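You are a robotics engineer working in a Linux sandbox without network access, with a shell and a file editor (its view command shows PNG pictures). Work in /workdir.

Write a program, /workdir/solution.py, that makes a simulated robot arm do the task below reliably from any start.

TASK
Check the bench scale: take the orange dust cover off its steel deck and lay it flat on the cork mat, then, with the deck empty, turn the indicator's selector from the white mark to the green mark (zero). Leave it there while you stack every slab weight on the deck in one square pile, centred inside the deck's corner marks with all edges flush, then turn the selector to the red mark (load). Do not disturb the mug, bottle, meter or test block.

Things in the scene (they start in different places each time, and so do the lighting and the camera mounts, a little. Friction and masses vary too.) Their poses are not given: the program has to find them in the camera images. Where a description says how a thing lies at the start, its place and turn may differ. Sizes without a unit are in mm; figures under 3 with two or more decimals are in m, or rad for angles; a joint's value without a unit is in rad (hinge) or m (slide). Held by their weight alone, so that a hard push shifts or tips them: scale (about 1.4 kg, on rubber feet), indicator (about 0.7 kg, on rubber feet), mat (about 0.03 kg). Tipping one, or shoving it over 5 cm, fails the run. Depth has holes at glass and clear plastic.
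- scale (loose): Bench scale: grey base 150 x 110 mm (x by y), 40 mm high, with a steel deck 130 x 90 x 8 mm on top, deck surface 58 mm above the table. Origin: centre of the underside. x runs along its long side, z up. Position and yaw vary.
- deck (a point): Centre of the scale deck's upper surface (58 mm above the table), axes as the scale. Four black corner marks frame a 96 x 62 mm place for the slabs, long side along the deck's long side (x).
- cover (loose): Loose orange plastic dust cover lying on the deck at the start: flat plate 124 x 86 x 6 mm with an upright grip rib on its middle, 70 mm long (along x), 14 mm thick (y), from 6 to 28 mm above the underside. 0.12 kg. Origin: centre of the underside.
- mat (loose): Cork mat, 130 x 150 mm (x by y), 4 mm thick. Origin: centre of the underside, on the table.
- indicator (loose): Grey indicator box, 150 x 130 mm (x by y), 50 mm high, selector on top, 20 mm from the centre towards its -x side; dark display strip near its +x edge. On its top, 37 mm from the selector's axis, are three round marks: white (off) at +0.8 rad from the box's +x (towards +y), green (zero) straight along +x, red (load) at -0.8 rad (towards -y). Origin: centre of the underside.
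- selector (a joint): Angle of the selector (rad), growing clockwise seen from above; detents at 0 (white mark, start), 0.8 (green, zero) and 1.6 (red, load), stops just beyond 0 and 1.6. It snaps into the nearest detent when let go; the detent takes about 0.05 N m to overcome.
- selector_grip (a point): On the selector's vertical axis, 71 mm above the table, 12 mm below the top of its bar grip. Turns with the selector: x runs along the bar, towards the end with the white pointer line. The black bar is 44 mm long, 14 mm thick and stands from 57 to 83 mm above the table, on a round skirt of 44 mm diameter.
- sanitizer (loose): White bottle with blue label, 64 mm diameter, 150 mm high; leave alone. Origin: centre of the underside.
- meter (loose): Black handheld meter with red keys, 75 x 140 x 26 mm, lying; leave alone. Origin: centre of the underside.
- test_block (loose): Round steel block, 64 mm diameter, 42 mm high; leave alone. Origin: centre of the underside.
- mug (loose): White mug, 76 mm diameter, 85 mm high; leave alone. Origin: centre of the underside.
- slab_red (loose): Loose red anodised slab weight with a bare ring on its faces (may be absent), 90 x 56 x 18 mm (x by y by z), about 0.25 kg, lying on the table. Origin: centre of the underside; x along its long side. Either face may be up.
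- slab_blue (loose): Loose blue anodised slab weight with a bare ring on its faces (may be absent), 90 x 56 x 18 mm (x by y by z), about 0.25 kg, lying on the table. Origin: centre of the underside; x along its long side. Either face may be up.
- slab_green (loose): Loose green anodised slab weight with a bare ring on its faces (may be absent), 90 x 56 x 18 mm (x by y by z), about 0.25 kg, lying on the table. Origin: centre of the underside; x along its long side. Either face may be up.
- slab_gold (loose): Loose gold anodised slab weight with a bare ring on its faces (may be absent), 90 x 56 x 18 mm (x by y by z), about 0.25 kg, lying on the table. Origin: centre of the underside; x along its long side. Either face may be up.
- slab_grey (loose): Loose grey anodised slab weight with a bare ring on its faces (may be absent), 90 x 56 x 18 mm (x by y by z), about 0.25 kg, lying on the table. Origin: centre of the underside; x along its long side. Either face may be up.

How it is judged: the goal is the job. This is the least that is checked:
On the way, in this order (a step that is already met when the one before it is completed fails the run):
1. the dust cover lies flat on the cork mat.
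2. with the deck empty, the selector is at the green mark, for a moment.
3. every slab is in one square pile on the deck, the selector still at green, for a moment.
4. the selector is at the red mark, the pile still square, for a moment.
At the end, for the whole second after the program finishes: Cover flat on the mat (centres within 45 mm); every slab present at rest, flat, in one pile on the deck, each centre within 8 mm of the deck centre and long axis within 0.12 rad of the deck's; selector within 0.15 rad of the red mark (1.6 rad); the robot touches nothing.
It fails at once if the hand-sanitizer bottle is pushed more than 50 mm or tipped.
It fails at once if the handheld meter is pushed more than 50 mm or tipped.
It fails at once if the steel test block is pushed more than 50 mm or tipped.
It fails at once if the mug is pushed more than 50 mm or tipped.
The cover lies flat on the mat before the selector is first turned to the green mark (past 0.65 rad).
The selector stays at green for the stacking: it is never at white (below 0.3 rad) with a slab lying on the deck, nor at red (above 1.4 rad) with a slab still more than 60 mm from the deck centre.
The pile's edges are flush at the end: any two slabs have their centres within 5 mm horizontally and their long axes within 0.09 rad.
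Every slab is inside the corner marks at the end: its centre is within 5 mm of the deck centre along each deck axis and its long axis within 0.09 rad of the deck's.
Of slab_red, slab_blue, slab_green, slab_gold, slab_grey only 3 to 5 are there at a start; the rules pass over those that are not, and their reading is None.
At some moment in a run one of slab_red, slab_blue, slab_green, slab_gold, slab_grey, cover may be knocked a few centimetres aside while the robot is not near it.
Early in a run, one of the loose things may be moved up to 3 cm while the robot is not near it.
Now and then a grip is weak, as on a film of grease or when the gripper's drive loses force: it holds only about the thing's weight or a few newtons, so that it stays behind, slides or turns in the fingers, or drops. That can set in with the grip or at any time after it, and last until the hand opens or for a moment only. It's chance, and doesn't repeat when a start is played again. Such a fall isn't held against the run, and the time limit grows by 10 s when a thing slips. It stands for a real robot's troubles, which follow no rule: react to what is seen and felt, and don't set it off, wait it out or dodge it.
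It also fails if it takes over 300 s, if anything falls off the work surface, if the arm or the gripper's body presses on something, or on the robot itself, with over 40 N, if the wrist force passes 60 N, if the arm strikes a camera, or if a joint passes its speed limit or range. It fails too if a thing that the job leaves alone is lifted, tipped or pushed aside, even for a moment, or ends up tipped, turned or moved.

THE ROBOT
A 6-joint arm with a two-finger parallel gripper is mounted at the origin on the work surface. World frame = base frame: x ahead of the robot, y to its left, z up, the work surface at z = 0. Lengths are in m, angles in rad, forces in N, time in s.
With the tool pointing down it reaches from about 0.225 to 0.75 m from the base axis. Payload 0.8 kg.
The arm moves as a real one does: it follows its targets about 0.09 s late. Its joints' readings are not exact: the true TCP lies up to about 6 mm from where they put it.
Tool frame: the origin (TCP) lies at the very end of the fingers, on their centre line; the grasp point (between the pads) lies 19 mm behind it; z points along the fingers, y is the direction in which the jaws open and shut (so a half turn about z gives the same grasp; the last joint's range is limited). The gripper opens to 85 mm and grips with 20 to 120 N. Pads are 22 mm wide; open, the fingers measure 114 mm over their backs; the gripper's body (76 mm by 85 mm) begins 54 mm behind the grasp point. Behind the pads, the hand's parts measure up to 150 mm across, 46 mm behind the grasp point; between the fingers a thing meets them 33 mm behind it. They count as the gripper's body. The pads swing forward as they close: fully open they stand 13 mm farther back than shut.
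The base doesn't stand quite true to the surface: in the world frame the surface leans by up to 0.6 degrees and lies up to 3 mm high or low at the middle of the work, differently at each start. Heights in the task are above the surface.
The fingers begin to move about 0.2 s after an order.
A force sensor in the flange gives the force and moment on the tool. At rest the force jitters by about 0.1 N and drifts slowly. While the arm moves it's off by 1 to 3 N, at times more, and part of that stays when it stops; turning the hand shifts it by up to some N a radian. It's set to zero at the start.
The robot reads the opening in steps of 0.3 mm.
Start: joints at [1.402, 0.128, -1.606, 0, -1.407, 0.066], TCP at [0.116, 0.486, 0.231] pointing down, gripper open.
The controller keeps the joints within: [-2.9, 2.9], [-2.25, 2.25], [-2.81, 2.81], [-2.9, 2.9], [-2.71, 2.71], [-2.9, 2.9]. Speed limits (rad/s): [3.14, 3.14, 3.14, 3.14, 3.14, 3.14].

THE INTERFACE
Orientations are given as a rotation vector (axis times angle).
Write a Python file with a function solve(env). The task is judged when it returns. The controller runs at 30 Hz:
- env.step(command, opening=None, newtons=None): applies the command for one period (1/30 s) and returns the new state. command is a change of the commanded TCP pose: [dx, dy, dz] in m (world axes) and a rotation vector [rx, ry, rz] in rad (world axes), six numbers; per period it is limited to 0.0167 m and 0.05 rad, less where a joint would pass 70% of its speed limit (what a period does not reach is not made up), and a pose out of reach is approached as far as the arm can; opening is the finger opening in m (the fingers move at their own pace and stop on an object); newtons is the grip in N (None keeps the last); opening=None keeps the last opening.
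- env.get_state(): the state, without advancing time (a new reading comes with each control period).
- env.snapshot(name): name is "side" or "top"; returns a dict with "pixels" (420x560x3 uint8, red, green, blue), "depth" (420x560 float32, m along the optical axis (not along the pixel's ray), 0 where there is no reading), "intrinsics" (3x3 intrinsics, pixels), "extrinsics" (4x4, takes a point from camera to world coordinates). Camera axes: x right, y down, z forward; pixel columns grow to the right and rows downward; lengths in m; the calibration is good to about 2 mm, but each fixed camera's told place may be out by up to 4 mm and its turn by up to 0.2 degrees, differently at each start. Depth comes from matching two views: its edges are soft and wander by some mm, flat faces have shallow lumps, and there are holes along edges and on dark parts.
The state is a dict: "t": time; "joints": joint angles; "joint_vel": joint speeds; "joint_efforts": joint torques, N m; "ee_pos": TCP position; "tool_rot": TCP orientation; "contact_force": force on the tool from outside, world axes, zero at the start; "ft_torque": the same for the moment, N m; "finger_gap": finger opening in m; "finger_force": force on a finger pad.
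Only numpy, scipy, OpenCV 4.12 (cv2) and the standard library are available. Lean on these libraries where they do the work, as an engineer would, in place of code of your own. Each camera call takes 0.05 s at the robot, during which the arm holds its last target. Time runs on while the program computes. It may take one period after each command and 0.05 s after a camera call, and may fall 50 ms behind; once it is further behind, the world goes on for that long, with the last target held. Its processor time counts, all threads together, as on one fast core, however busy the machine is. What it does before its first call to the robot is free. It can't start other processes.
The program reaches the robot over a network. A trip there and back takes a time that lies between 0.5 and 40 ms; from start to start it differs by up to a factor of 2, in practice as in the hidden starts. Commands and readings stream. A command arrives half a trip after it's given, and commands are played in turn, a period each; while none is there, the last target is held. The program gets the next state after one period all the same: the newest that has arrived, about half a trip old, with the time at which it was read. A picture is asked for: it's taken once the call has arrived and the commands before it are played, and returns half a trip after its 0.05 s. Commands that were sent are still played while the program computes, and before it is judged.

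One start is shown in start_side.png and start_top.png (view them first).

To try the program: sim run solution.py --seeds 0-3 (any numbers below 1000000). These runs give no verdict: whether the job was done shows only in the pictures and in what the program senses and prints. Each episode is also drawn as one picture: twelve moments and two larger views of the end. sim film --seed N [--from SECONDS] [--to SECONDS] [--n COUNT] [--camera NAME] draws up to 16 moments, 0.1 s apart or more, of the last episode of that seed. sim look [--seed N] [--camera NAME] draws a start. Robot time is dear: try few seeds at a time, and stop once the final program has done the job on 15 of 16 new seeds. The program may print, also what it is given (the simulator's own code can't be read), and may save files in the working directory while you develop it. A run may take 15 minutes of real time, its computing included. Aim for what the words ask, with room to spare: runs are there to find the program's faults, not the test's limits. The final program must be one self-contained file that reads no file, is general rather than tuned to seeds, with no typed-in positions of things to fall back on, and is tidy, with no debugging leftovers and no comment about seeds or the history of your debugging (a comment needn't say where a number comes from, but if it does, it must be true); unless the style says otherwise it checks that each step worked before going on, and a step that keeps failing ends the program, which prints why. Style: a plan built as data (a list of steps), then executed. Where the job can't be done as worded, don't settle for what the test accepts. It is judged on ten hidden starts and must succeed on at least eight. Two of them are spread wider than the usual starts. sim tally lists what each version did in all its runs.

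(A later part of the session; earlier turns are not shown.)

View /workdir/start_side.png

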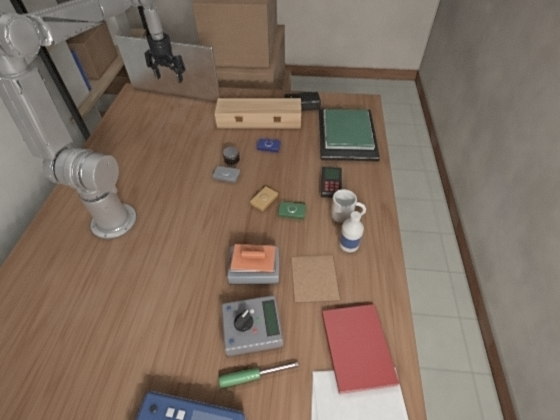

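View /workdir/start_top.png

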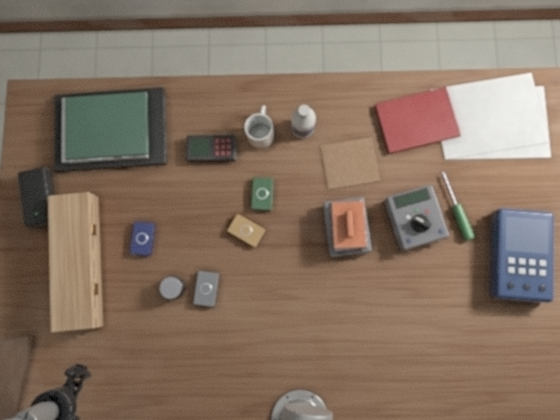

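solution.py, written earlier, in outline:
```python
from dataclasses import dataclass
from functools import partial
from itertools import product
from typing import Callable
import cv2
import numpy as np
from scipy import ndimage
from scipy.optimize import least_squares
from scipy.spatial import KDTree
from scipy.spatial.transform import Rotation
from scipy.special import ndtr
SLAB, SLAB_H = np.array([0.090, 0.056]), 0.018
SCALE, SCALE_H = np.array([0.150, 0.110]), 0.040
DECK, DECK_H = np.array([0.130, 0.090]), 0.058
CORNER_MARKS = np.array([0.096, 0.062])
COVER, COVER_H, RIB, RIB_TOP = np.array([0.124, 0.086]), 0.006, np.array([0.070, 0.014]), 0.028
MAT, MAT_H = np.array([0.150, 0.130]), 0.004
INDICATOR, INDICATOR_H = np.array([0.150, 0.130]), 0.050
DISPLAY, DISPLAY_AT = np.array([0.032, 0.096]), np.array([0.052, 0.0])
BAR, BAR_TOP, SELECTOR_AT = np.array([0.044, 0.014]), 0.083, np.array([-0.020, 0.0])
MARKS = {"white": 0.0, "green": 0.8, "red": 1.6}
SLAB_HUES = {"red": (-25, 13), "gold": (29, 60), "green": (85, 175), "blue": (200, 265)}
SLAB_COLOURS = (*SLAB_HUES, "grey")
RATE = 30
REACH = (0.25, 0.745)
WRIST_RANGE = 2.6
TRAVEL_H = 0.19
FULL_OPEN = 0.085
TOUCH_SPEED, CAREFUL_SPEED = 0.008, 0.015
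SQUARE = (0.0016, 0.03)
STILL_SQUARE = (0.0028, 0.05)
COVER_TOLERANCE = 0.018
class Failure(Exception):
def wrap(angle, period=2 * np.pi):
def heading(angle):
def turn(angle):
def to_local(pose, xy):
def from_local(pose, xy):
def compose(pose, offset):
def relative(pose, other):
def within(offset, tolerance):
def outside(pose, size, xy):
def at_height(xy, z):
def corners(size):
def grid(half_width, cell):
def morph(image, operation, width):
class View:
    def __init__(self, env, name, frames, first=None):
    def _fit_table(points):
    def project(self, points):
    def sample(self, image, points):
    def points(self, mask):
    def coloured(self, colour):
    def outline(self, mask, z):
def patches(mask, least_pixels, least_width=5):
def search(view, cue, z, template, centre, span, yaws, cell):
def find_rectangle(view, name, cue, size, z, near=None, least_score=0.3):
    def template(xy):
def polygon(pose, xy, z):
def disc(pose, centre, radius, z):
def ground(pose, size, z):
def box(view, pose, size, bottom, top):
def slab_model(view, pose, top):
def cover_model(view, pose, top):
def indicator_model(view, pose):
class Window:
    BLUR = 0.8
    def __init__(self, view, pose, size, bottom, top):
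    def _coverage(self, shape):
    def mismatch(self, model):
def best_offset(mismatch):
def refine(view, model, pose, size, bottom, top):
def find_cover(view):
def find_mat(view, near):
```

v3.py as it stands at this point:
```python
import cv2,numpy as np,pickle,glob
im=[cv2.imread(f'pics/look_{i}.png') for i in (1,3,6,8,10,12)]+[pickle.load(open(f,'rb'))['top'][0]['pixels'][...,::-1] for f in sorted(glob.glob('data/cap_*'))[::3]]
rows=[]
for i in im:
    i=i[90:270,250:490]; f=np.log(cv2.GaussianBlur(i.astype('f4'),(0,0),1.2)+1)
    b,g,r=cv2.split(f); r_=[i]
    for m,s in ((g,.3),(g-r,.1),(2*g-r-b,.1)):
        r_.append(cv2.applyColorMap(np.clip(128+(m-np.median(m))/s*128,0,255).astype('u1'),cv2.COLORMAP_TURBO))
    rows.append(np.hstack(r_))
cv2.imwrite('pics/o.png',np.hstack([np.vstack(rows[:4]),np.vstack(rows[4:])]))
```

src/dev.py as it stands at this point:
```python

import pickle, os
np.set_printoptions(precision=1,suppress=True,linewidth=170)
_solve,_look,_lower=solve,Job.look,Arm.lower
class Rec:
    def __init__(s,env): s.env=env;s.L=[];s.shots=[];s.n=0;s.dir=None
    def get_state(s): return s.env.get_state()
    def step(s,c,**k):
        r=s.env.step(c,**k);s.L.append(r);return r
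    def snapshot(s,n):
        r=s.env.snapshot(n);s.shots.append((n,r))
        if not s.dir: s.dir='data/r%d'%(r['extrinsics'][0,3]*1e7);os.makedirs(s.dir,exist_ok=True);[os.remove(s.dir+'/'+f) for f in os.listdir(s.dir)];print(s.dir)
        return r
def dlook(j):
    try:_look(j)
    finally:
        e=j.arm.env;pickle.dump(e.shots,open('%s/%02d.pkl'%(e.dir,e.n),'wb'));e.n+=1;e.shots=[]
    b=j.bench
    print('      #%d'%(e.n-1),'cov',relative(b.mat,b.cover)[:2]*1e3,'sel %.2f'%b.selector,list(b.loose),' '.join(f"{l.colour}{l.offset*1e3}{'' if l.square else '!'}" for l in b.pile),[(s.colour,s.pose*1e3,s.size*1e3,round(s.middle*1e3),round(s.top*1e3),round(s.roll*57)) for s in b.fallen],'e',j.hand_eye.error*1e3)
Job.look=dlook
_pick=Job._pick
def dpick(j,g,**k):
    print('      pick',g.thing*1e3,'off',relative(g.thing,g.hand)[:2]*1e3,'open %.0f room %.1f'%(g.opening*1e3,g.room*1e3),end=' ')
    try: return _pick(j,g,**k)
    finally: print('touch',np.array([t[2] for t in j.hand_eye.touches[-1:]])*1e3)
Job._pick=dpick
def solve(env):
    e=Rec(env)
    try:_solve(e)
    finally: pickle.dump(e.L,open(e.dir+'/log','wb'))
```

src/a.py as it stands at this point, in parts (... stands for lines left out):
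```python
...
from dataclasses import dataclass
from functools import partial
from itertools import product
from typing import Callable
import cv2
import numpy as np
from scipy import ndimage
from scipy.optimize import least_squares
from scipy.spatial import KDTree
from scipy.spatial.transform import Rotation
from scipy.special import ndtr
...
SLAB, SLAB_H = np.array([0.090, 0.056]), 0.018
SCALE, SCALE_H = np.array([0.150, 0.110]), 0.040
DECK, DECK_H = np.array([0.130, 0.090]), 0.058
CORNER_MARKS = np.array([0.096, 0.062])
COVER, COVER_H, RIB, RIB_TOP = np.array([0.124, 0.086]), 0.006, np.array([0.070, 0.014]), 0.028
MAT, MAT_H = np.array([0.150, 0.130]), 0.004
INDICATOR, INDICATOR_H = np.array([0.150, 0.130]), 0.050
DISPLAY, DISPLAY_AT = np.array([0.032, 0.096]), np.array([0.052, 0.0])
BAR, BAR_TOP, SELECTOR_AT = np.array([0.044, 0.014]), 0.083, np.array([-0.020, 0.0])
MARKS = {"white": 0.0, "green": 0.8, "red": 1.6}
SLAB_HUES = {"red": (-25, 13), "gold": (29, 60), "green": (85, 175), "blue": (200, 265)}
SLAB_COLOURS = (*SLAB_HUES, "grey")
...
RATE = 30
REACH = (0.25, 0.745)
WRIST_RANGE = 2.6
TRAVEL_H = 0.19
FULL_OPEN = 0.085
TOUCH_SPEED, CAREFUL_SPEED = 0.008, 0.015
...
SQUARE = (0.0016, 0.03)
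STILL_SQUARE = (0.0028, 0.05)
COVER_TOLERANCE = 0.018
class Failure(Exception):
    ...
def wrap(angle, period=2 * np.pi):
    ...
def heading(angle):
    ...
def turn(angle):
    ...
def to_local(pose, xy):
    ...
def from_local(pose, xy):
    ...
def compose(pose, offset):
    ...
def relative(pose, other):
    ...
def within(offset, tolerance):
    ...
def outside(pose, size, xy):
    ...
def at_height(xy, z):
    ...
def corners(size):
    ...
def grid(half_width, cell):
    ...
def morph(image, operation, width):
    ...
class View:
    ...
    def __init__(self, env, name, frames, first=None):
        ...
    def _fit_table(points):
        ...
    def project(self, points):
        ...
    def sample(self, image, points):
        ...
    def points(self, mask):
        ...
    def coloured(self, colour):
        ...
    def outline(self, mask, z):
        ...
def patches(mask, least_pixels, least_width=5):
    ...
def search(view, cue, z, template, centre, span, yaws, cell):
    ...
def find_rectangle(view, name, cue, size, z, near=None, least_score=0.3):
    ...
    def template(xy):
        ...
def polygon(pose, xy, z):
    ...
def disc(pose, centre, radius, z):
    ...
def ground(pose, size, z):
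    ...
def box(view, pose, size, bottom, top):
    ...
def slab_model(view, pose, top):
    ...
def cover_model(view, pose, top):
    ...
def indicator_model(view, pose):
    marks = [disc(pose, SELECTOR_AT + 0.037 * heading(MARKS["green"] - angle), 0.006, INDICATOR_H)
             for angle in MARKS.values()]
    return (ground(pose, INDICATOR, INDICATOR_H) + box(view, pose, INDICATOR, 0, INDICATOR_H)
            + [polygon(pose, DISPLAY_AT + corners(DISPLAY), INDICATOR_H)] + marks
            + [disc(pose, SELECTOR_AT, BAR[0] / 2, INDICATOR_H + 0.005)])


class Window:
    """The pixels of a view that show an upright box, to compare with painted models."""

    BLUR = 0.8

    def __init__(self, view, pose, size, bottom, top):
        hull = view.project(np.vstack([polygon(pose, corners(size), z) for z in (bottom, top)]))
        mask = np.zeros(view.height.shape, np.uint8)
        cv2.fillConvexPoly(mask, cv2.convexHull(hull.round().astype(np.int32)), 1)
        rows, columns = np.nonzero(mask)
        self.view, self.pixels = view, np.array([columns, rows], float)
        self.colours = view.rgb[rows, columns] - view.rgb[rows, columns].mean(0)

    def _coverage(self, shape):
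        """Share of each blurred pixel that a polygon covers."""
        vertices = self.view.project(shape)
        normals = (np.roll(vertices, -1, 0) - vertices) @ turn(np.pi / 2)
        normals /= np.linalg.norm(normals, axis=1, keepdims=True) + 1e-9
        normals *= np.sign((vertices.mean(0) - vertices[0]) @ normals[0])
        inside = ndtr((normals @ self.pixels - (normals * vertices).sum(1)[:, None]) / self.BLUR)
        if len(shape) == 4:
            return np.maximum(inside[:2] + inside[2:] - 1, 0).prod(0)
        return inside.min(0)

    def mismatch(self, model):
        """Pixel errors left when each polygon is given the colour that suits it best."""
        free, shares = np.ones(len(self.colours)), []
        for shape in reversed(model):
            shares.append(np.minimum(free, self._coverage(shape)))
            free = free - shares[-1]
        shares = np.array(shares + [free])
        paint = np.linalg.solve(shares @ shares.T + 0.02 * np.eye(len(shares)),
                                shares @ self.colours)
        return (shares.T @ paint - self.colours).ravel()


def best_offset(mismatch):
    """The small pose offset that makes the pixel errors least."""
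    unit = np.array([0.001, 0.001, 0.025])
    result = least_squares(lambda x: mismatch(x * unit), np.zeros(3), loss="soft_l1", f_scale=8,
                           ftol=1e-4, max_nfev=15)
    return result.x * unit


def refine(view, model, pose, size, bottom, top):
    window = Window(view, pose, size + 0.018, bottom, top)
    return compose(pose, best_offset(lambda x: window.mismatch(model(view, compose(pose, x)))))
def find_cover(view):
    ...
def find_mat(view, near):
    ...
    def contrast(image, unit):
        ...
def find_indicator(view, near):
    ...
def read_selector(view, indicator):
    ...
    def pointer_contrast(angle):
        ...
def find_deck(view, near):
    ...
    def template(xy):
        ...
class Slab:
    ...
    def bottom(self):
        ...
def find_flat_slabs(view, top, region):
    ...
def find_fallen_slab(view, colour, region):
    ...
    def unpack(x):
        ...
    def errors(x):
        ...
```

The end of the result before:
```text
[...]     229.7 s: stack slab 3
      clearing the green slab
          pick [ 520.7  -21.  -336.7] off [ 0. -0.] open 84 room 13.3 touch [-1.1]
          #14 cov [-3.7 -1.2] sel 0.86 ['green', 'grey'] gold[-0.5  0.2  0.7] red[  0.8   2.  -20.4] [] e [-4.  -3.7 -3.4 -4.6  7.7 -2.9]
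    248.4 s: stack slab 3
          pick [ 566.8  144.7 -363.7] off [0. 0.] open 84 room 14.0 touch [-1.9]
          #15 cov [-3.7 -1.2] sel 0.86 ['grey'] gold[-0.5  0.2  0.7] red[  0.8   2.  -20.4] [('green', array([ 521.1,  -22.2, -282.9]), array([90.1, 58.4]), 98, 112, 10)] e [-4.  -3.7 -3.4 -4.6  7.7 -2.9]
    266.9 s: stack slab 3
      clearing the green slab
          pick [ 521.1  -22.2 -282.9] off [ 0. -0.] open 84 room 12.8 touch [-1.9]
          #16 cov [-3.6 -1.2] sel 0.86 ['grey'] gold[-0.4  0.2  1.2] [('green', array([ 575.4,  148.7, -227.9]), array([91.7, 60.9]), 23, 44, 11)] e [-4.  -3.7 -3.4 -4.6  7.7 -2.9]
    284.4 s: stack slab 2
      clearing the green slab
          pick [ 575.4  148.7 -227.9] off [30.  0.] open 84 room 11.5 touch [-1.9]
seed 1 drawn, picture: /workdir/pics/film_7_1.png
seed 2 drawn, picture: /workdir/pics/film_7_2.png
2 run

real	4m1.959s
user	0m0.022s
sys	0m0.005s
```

```bash
cd /workdir; cat > off.py <<'E'
import os;os.environ['OMP_NUM_THREADS']='1'
from solution import *
import solution as S,pickle,glob,sys
np.set_printoptions(precision=1,suppress=True,linewidth=170)
class E:
    def load(s,f): s.all=pickle.load(open(f,'rb'));s.q=s.all[-7:];return s
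    def snapshot(s,n): m,r=s.q.pop(0);assert m==n;return r
def replay(d,n=99):
    e=E();b=Bench(e)
    for f in sorted(glob.glob(d+'/*.pkl'))[:n]:
        e.load(f);b.look();yield b
def tile(v,c,model=(),img=None,k=5,r=36):
    u=v.project(np.array(c)).round()
    im=cv2.resize(cv2.getRectSubPix((v.rgb if img is None else img).astype('f4'),(2*r+1,2*r+1),tuple(u)),None,fx=k,fy=k,interpolation=cv2.INTER_CUBIC if img is None else 0)[...,::-1].clip(0,255).astype('u1').copy()
    for p in model: cv2.polylines(im,[(((v.project(p)-u+r+.5)*k-.5)*16).astype('i4')],True,(0,255,255),1,cv2.LINE_AA,4)
    return im
def hm(v,lo,hi):
    h=cv2.applyColorMap(np.clip((v.height-lo)/(hi-lo)*255,0,255).astype('u1'),cv2.COLORMAP_TURBO)[...,::-1].copy();h[~v.valid]=0;return h
def save(t,n=5):
    t=t+[t[0]*0]*(-len(t)%n);cv2.imwrite('pics/o.png',np.vstack([np.hstack(t[i:i+n]) for i in range(0,len(t),n)]))
def show(b): print('cov',relative(b.mat,b.cover)*1e3,'sel %.2f'%b.selector,list(b.loose),' '.join(f"{l.colour}{l.offset*1e3}{'' if l.square else '!'}" for l in b.pile),[(s.colour,s.pose*1e3,s.size*1e3,round(s.middle*1e3),round(s.top*1e3),round(s.roll*57)) for s in b.fallen])
E
cat > t.py <<'E'
from off import *
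t=[]
for i,b in enumerate(replay('data/r3154309',3)):
    t.append(tile(b.top,[.657,-.214,0],[polygon(b.mat,corners(MAT),.004)]))
for i,b in enumerate(replay('data/r3105399',14)):
    if i==2:
        for c in('gold','green'):s=b.loose[c];t.append(tile(b.top,[*s.pose[:2],.018],box(b.top,s.pose,SLAB,0,.018),hm(b.top,0,.03)))
    if i in(3,6,8,13):
        z=pile_top({3:1,6:2,8:3,13:3}[i]);o=b.pile[-1].offset
        c=[*b.deck[:2],z];m=box(b.top,compose(b.deck,o),SLAB,z-.018,z)+[polygon(b.deck,corners(DECK),DECK_H)]
        t+=[tile(b.top,c),tile(b.top,c,m),tile(b.top,c,m,hm(b.top,z-.03,z+.01)),tile(b.side,c),tile(b.side,c,box(b.side,compose(b.side_deck,o),SLAB,z-.018,z)+[polygon(b.side_deck,corners(DECK),DECK_H)])]
save(t)
E
python3 t.py
```

View /workdir/pics/o.png

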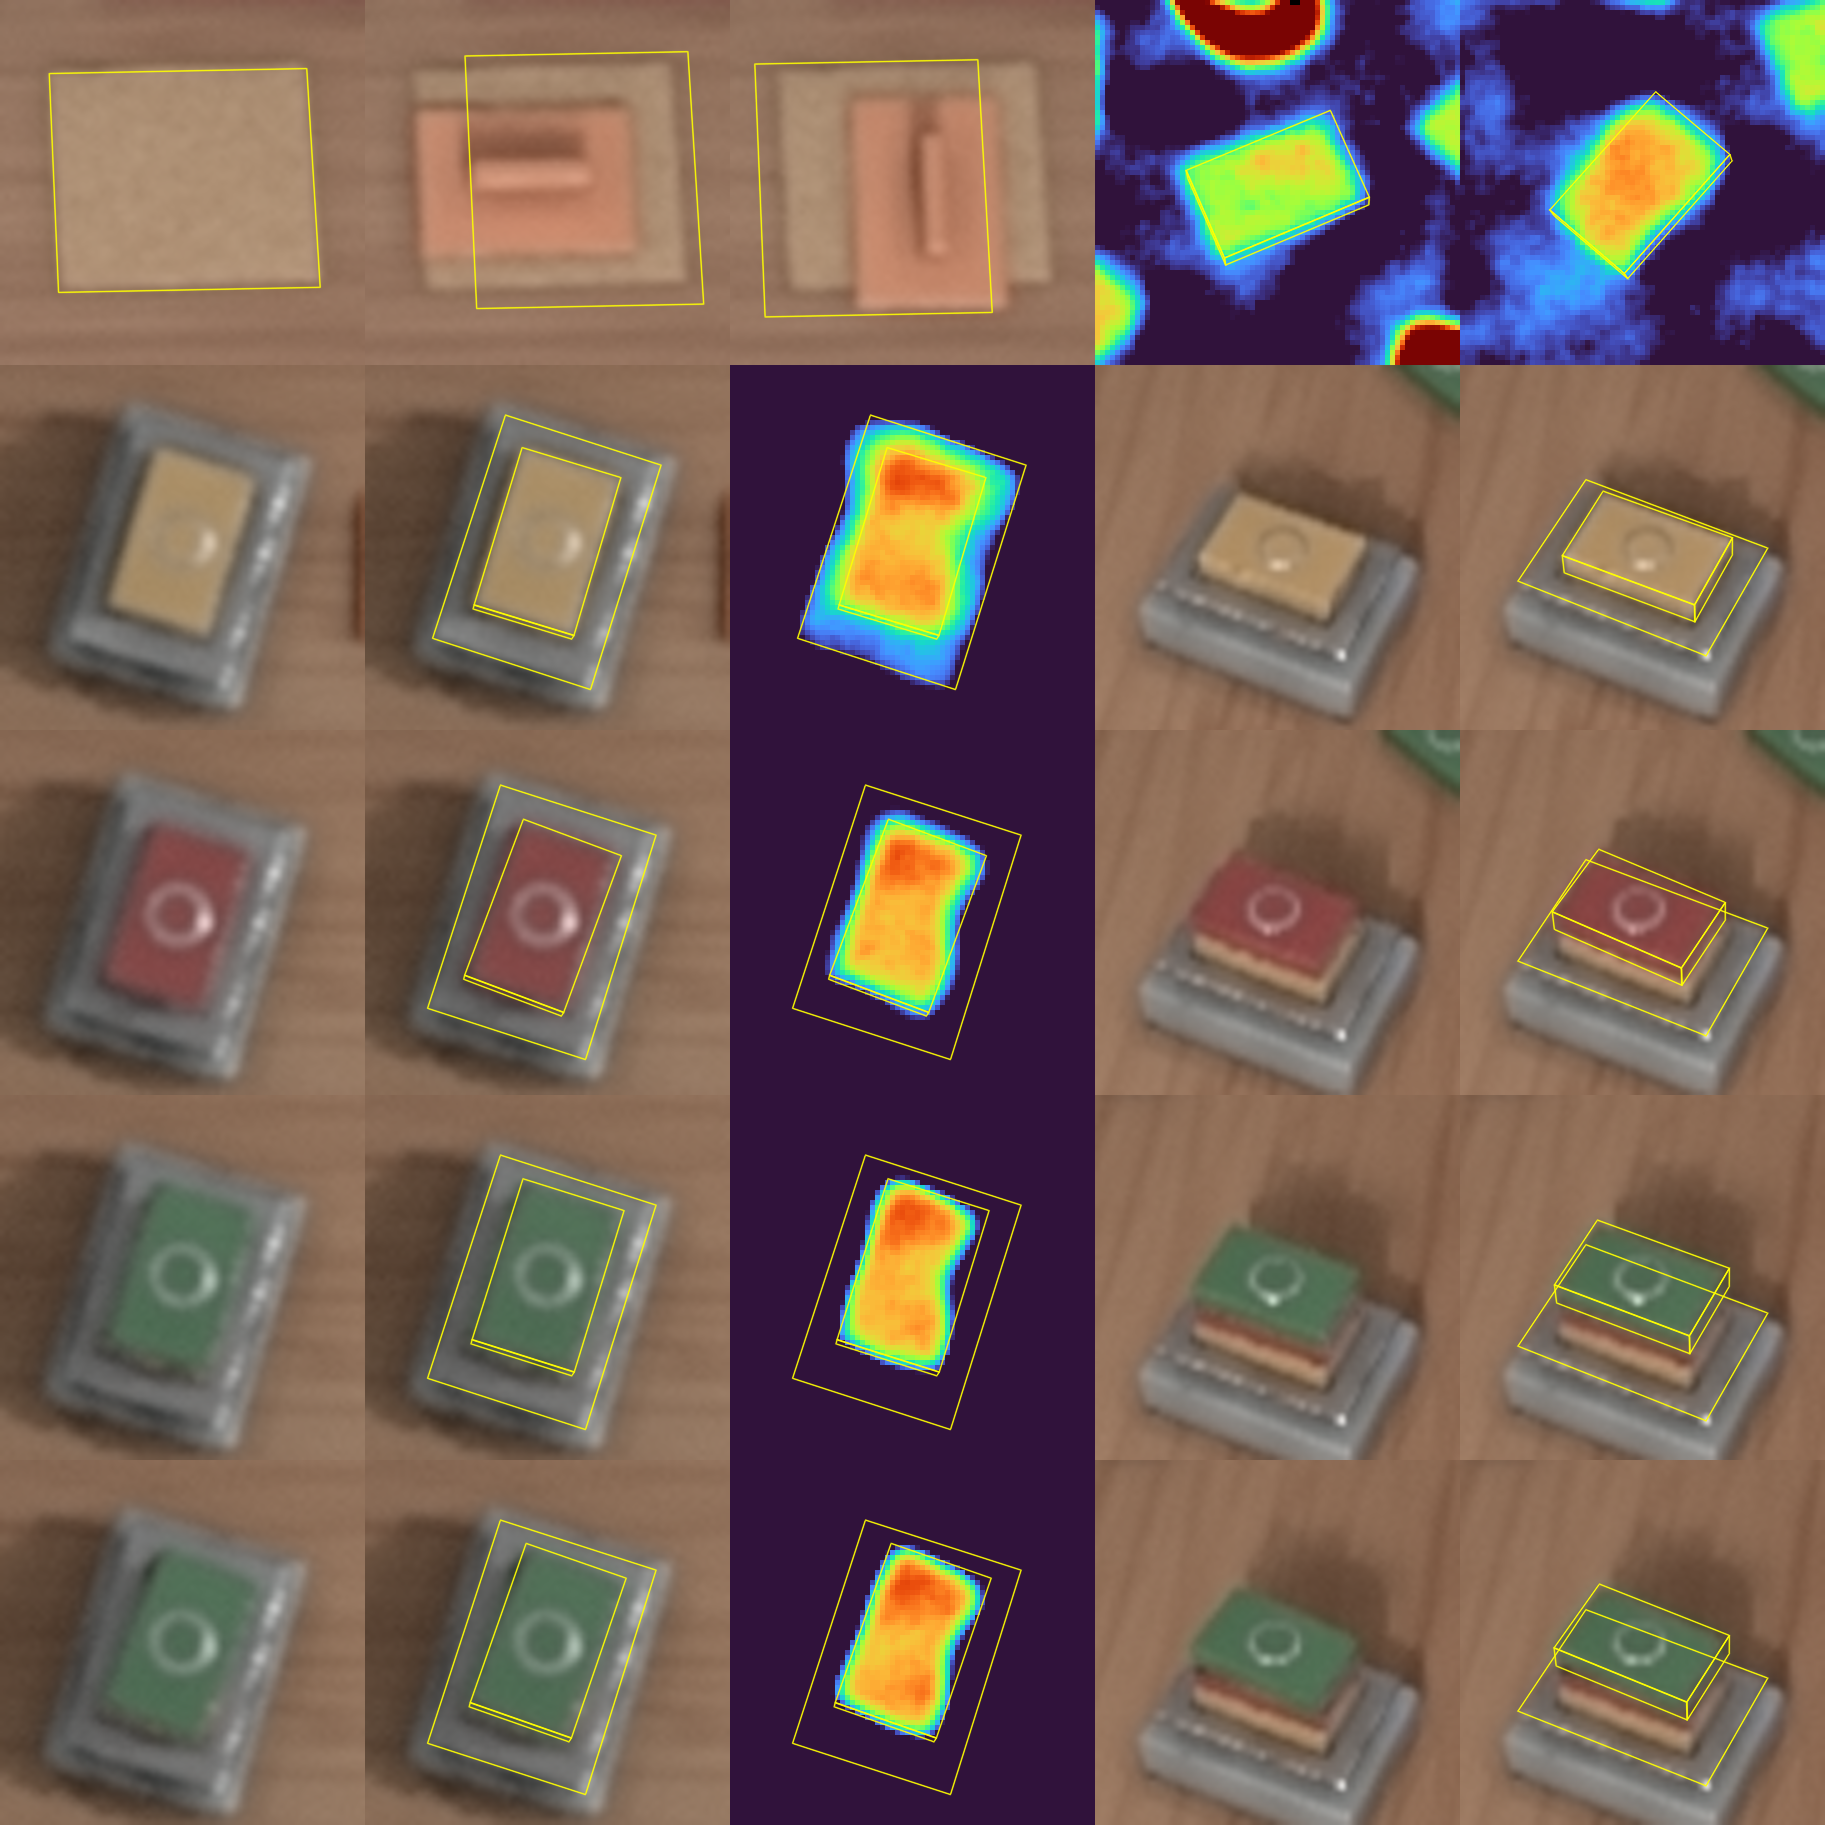

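```bash
cd /workdir; cat > t.py <<'E'
from off import *
t=[];_f=S.find_rectangle
def fr(v,n,cue,*a,**k):
    if n=='mat': t.append(cv2.resize((cue*255).astype('u1'),None,fx=1.2,fy=1.2))
    return _f(v,n,cue,*a,**k)
S.find_rectangle=fr
for i,b in enumerate(replay('data/r3154309',3)): pass
save(t,3)
for i,b in enumerate(replay('data/r3105399',16)):
    n={3:1,5:1,6:2,7:2,8:3,11:2,12:2,13:3,14:2,15:3}.get(i)
    if not n: continue
    z=pile_top(n)
    for blur in(.8,1.1):
        Window.BLUR=blur
        print(i,n,blur,end=' ')
        for v,d in((b.top,b.deck),(b.side,b.side_deck)):
            w=Window(v,d,SLAB+.018,z-.018,z)
            for g in([0,0,0],[-.003,.001,-.06],[.003,-.002,.06]):
                f=lambda x:w.mismatch(slab_model(v,compose(d,g+x),z));x=best_offset(f);print((g+x)*1e3,'%.1f'%f(x).std(),end=' ')
            print('|',end=' ')
        print()
    Window.BLUR=.8
E
python3 t.py
```

View /workdir/pics/o.png

```text
3 1 0.8 [ 1.2  1.9 18.9] 6.9 [ 1.2  1.9 18.9] 6.9 [ 1.3  1.9 18.6] 6.9 | [4.1 1.5 9.5] 7.3 [4.1 1.5 9.5] 7.3 [4.2 1.5 9.5] 7.3 | 
3 1 1.1 [ 0.8  2.  20.1] 6.7 [ 0.8  2.  20.2] 6.7 [ 0.8  2.  20.1] 6.7 | [ 4.5  2.  12. ] 7.8 [ 4.5  2.  12. ] 7.8 [ 4.5  2.  11.9] 7.8 | 
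5 1 0.8 [-1.2  0.3  1.6] 7.3 [-1.3  0.3  1.6] 7.3 [-1.2  0.3  1.6] 7.3 | [ 2.7 -0.3 -3.9] 7.1 [ 2.7 -0.3 -3.9] 7.1 [ 2.7 -0.3 -3.9] 7.1 | 
5 1 1.1 [-1.8  0.4  1.4] 7.1 [-1.8  0.4  1.3] 7.1 [-1.8  0.4  1.4] 7.1 | [ 3.   0.1 -2.5] 7.5 [ 3.   0.1 -2.5] 7.5 [ 3.   0.  -2.5] 7.5 | 
6 2 0.8 [-2.6  1.3 12.5] 8.2 [-2.6  1.3  4.7] 8.2 [-2.6  1.3 17.6] 8.2 | [ -1.6   0.4 -57.1] 10.2 [ -1.7   0.4 -57.1] 10.2 [ -1.6   0.4 -57.5] 10.2 | 
6 2 1.1 [-2.7  1.3 11.2] 7.5 [-2.8  1.3  7.4] 7.5 [-2.7  1.3 14.4] 7.5 | [ -1.2   0.6 -63. ] 10.2 [ -1.3   0.6 -62.6] 10.2 [ -1.2   0.6 -62.9] 10.2 | 
7 2 0.8 [ 0.6  0.4 12.3] 8.5 [ 0.6  0.4 11.1] 8.5 [ 0.6  0.4 18.9] 8.5 | [  1.1  -0.  -41.2] 9.4 [  1.1  -0.  -42.1] 9.4 [  1.1  -0.  -41.3] 9.4 | 
7 2 1.1 [ 0.4  0.4 13.7] 7.7 [ 0.4  0.4 13.1] 7.7 [ 0.4  0.4 20.7] 7.7 | [  1.    0.3 -48.7] 9.6 [  1.    0.3 -50.2] 9.6 [  1.    0.3 -47.6] 9.6 | 
8 3 0.8 [-0.   0.7  2.3] 7.8 [-0.   0.8 -1. ] 7.8 [-0.   0.8  7.9] 7.8 | [  1.7  -1.8 -82.9] 8.7 [  1.7  -1.8 -86.6] 8.7 [  1.7  -1.8 -82.2] 8.7 | 
8 3 1.1 [-0.3  0.8  5.2] 7.3 [-0.3  0.8  2.2] 7.3 [-0.3  0.8  8.3] 7.3 | [  1.9  -1.5 -85.6] 8.7 [  1.9  -1.5 -86.4] 8.7 [  1.9  -1.5 -85.3] 8.7 | 
11 2 0.8 [  0.5   0.3 -15.5] 8.5 [  0.5   0.3 -26.4] 8.5 [  0.5   0.3 -15.3] 8.5 | [  1.1   0.  -74.6] 9.1 [  1.1   0.  -74.8] 9.1 [  1.1   0.  -74.6] 9.1 | 
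11 2 1.1 [  0.4   0.4 -14.9] 7.8 [  0.4   0.4 -21.5] 7.8 [  0.4   0.4 -14.7] 7.8 | [  1.3   0.3 -73.5] 9.2 [  1.3   0.3 -72.6] 9.2 [  1.3   0.3 -73.8] 9.2 | 
12 2 0.8 [0.5 0.3 0.7] 8.3 [ 0.5  0.3 -1.3] 8.3 [0.5 0.3 3.1] 8.3 | [  1.1  -0.1 -60. ] 9.3 [  1.1  -0.1 -60.3] 9.3 [  1.1  -0.1 -60. ] 9.3 | 
12 2 1.1 [0.4 0.4 1.6] 7.6 [ 0.4  0.4 -0.4] 7.6 [0.4 0.4 3.3] 7.6 | [  1.1   0.2 -64.5] 9.4 [  1.1   0.2 -64.9] 9.4 [  1.1   0.2 -64.6] 9.4 | 
13 3 0.8 [ -0.8   0.5 -31.3] 7.9 [ -0.8   0.5 -34.9] 7.9 [ -0.8   0.5 -31.4] 7.9 | [   0.6   -0.9 -126.7] 8.5 [   0.6   -0.9 -126. ] 8.5 [   0.6   -0.9 -126.5] 8.5 | 
13 3 1.1 [ -0.9   0.6 -29.4] 7.5 [ -0.9   0.6 -33. ] 7.5 [ -0.9   0.6 -29.6] 7.5 | [   1.1   -0.6 -127. ] 8.6 [   1.1   -0.6 -127.5] 8.6 [   1.1   -0.6 -127.6] 8.6 | 
14 2 0.8 [ 0.4  2.2 13.7] 8.9 [ 0.4  2.3 12.6] 8.9 [ 0.4  2.2 22.1] 8.9 | [  1.1   1.1 -53. ] 10.0 [  1.1   1.1 -53.7] 10.0 [  1.1   1.1 -53. ] 10.0 | 
14 2 1.1 [ 0.2  2.2 15. ] 8.1 [ 0.2  2.2 14.5] 8.1 [ 0.2  2.2 19.9] 8.1 | [  1.1   1.2 -54.1] 10.2 [  1.1   1.3 -56.6] 10.2 [  1.1   1.2 -54.3] 10.2 | 
15 3 0.8 [ 0.1  0.6 -0.9] 8.2 [ 0.1  0.6 -3.7] 8.2 [0.2 0.6 3.8] 8.2 | [  2.   -1.5 -97.3] 8.7 [  2.   -1.4 -97.4] 8.7 [  2.   -1.5 -97.2] 8.7 | 
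15 3 1.1 [-0.3  0.6 -1. ] 7.6 [-0.3  0.6 -2.7] 7.6 [-0.3  0.6 -0.6] 7.6 | [  2.3  -1.2 -91.7] 8.7 [  2.3  -1.2 -92. ] 8.7 [  2.3  -1.2 -91.7] 8.7 |
```

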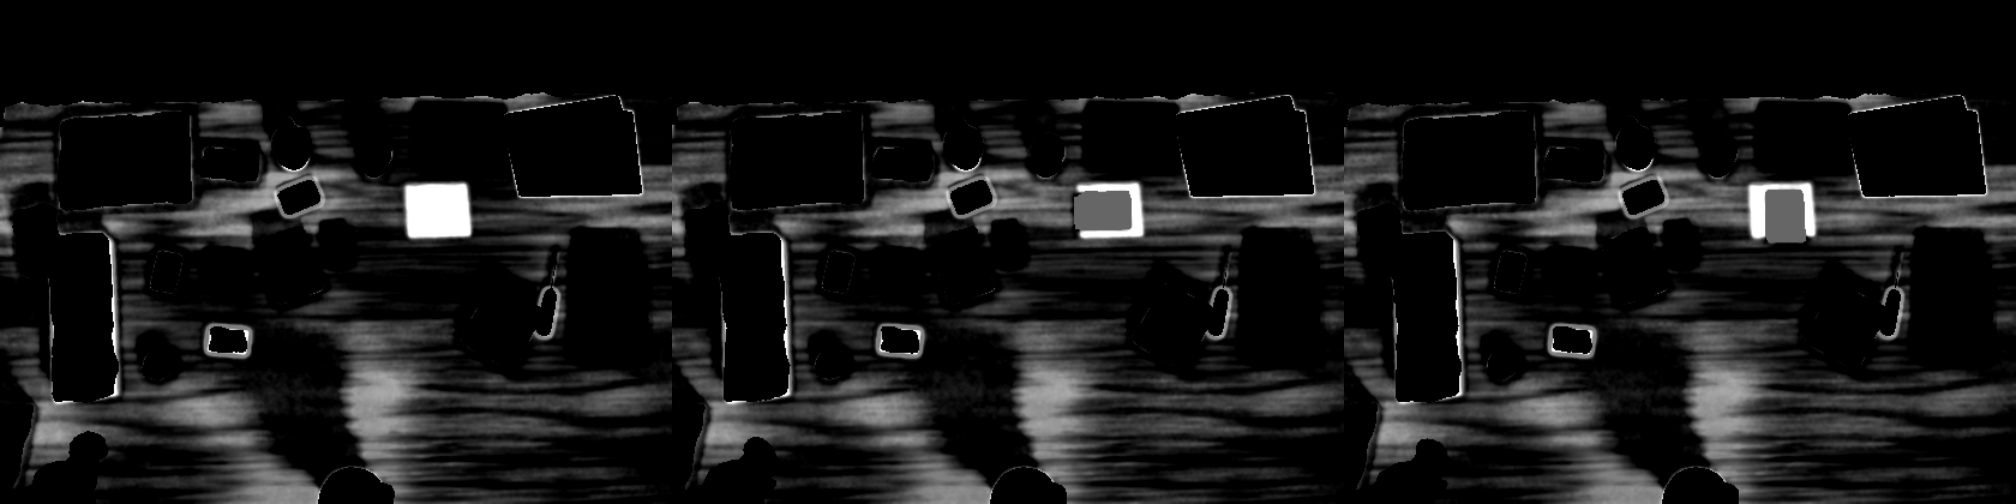

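```bash
cd /workdir; python3 - <<'E'
s=open('src/a.py').read()
a=s.index('class Window');b=s.index('def best_offset')
s=s[:a]+'''class Window:
    """The pixels of a view that show an upright box, to compare with painted models."""

    # Channels of YCrCb, their blur in pixels and their weight; shadows hardly touch the colour.
    CHANNELS = (([0], 0.7, 1.0), ([1, 2], 1.4, 3.0))

    def __init__(self, view, pose, size, bottom, top):
        hull = view.project(np.vstack([polygon(pose, corners(size), z) for z in (bottom, top)]))
        mask = np.zeros(view.height.shape, np.uint8)
        cv2.fillConvexPoly(mask, cv2.convexHull(hull.round().astype(np.int32)), 1)
        rows, columns = np.nonzero(mask)
        self.view, self.pixels = view, np.array([columns, rows], float)
        colours = cv2.cvtColor(view.rgb, cv2.COLOR_RGB2YCrCb)[rows, columns]
        self.colours = colours - np.median(colours, 0)

    def _coverage(self, shape, blur):
        """Share of each blurred pixel that a polygon covers."""
        vertices = self.view.project(shape)
        normals = (np.roll(vertices, -1, 0) - vertices)[:, ::-1] * [1, -1]
        normals /= np.linalg.norm(normals, axis=1, keepdims=True) + 1e-9
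        normals *= np.sign((vertices.mean(0) - vertices[0]) @ normals[0])
        inside = ndtr((normals @ self.pixels - (normals * vertices).sum(1)[:, None]) / blur)
        if len(shape) == 4:
            return np.maximum(inside[:2] + inside[2:] - 1, 0).prod(0)
        return inside.min(0)

    def mismatch(self, model):
        """Pixel errors left when each polygon is given the colour that suits it best."""
        errors = []
        for channels, blur, weight in self.CHANNELS:
            colours, free, shares = self.colours[:, channels], np.ones(len(self.colours)), []
            for shape in reversed(model):
                shares.append(np.minimum(free, self._coverage(shape, blur)))
                free = free - shares[-1]
            shares = np.array(shares + [free])
            paint = np.linalg.solve(shares @ shares.T + 0.02 * np.eye(len(shares)), shares @ colours)
            errors.append(weight * (shares.T @ paint - colours))
        return np.hstack(errors).ravel()


'''+s[b:]
open('src/a.py','w').write(s)
E
sh mk; cat > t.py <<'E'
from off import *
t=[];C=[]
for i,b in enumerate(replay('data/r3105399',16)):
    if i==0: C+=[(b.top,s.pose,.018) for s in b.loose.values()]
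    n={5:1,7:2,8:3}.get(i)
    if n: C.append((b.top,b.deck,pile_top(n)))
for bl,bc in((.5,1),(.7,1.4),(.9,1.8),(1.1,2.2),(.7,1.8)):
    Window.CHANNELS=(([0],bl,1),([1,2],bc,3));print(bl,bc);t=[]
    for v,p,z in C:
        w=Window(v,p,SLAB+.018,z-.018,z);f=lambda x:w.mismatch(slab_model(v,compose(p,x),z));x=best_offset(f);r=f(x).reshape(-1,3);print('  ',x*1e3,r.std(0))
        im=v.rgb*0+128;u,vv=w.pixels.astype(int);im[vv,u]=128+r*6
        t+=[tile(v,[*p[:2],z],r=24)]+[tile(v,[*p[:2],z],img=im[...,[k]*3].copy(),r=24) for k in range(3)]
save(t,8)
E
python3 t.py
```

View /workdir/pics/o.png

```text
0.5 1
   [-0.  -0.3  1.7] [11.8  4.7  2.7]
   [0.  0.3 3.6] [6.7 2.1 2.8]
   [ 0.  -0.  -0.9] [7.  5.4 2.5]
   [-0.   0.1  1.2] [5.5 3.5 3.4]
   [ 0.1  0.5 -1.1] [7.6 3.5 5.1]
   [ 0.7  0.7 26.3] [9.6 6.9 2.5]
   [0.5 0.5 1.5] [8.2 3.4 1.9]
0.7 1.4
   [-0.  -0.1 -1.7] [10.5  3.7  2.2]
   [-0.1  0.2  4. ] [6.3 1.8 2.3]
   [0.  0.  0.1] [6.4 3.8 2.1]
   [-0.2 -0.  -0.4] [5.1 2.5 2.5]
   [-0.1  0.5 -1.4] [7.  2.5 3.6]
   [ 0.7  0.7 27.8] [8.7 4.9 1.9]
   [0.4 0.6 1.2] [7.7 2.6 1.5]
0.9 1.8
   [-0.1  0.1 -4.4] [9.5 3.3 2. ]
   [-0.2  0.1  3.8] [6.3 1.8 2.1]
   [-0.   0.1  0.9] [6.1 2.6 1.8]
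   [-0.4 -0.1 -1.3] [4.9 1.9 1.9]
   [-0.4  0.5 -1.2] [6.7 1.9 2.7]
   [ 0.7  0.6 28.2] [8.  3.5 1.4]
   [0.2 0.6 1.5] [7.3 2.  1.3]
1.1 2.2
   [-0.   0.5 -4.6] [8.9 3.7 2.1]
   [-0.2  0.2  4.1] [6.6 1.9 2.4]
   [0.1 0.3 1.8] [6.2 2.1 1.7]
   [-0.6 -0.2 -1.4] [5.  1.5 1.6]
   [-0.7  0.5 -0.9] [6.8 1.9 2.6]
   [ 0.7  0.6 28.4] [7.6 3.  1.3]
   [0.1 0.7 1.8] [7.1 1.8 1.3]
0.7 1.8
   [ 0.1 -0.1 -1.5] [10.5  3.3  2. ]
   [-0.1  0.2  4.1] [6.3 1.8 2.1]
   [0.1 0.1 0.1] [6.4 2.6 1.8]
   [-0.2  0.  -0.8] [5.1 1.9 1.9]
   [-0.2  0.5 -1.5] [7.  1.9 2.6]
   [ 0.7  0.7 28.5] [8.7 3.5 1.4]
   [0.3 0.6 1. ] [7.7 2.  1.3]
```

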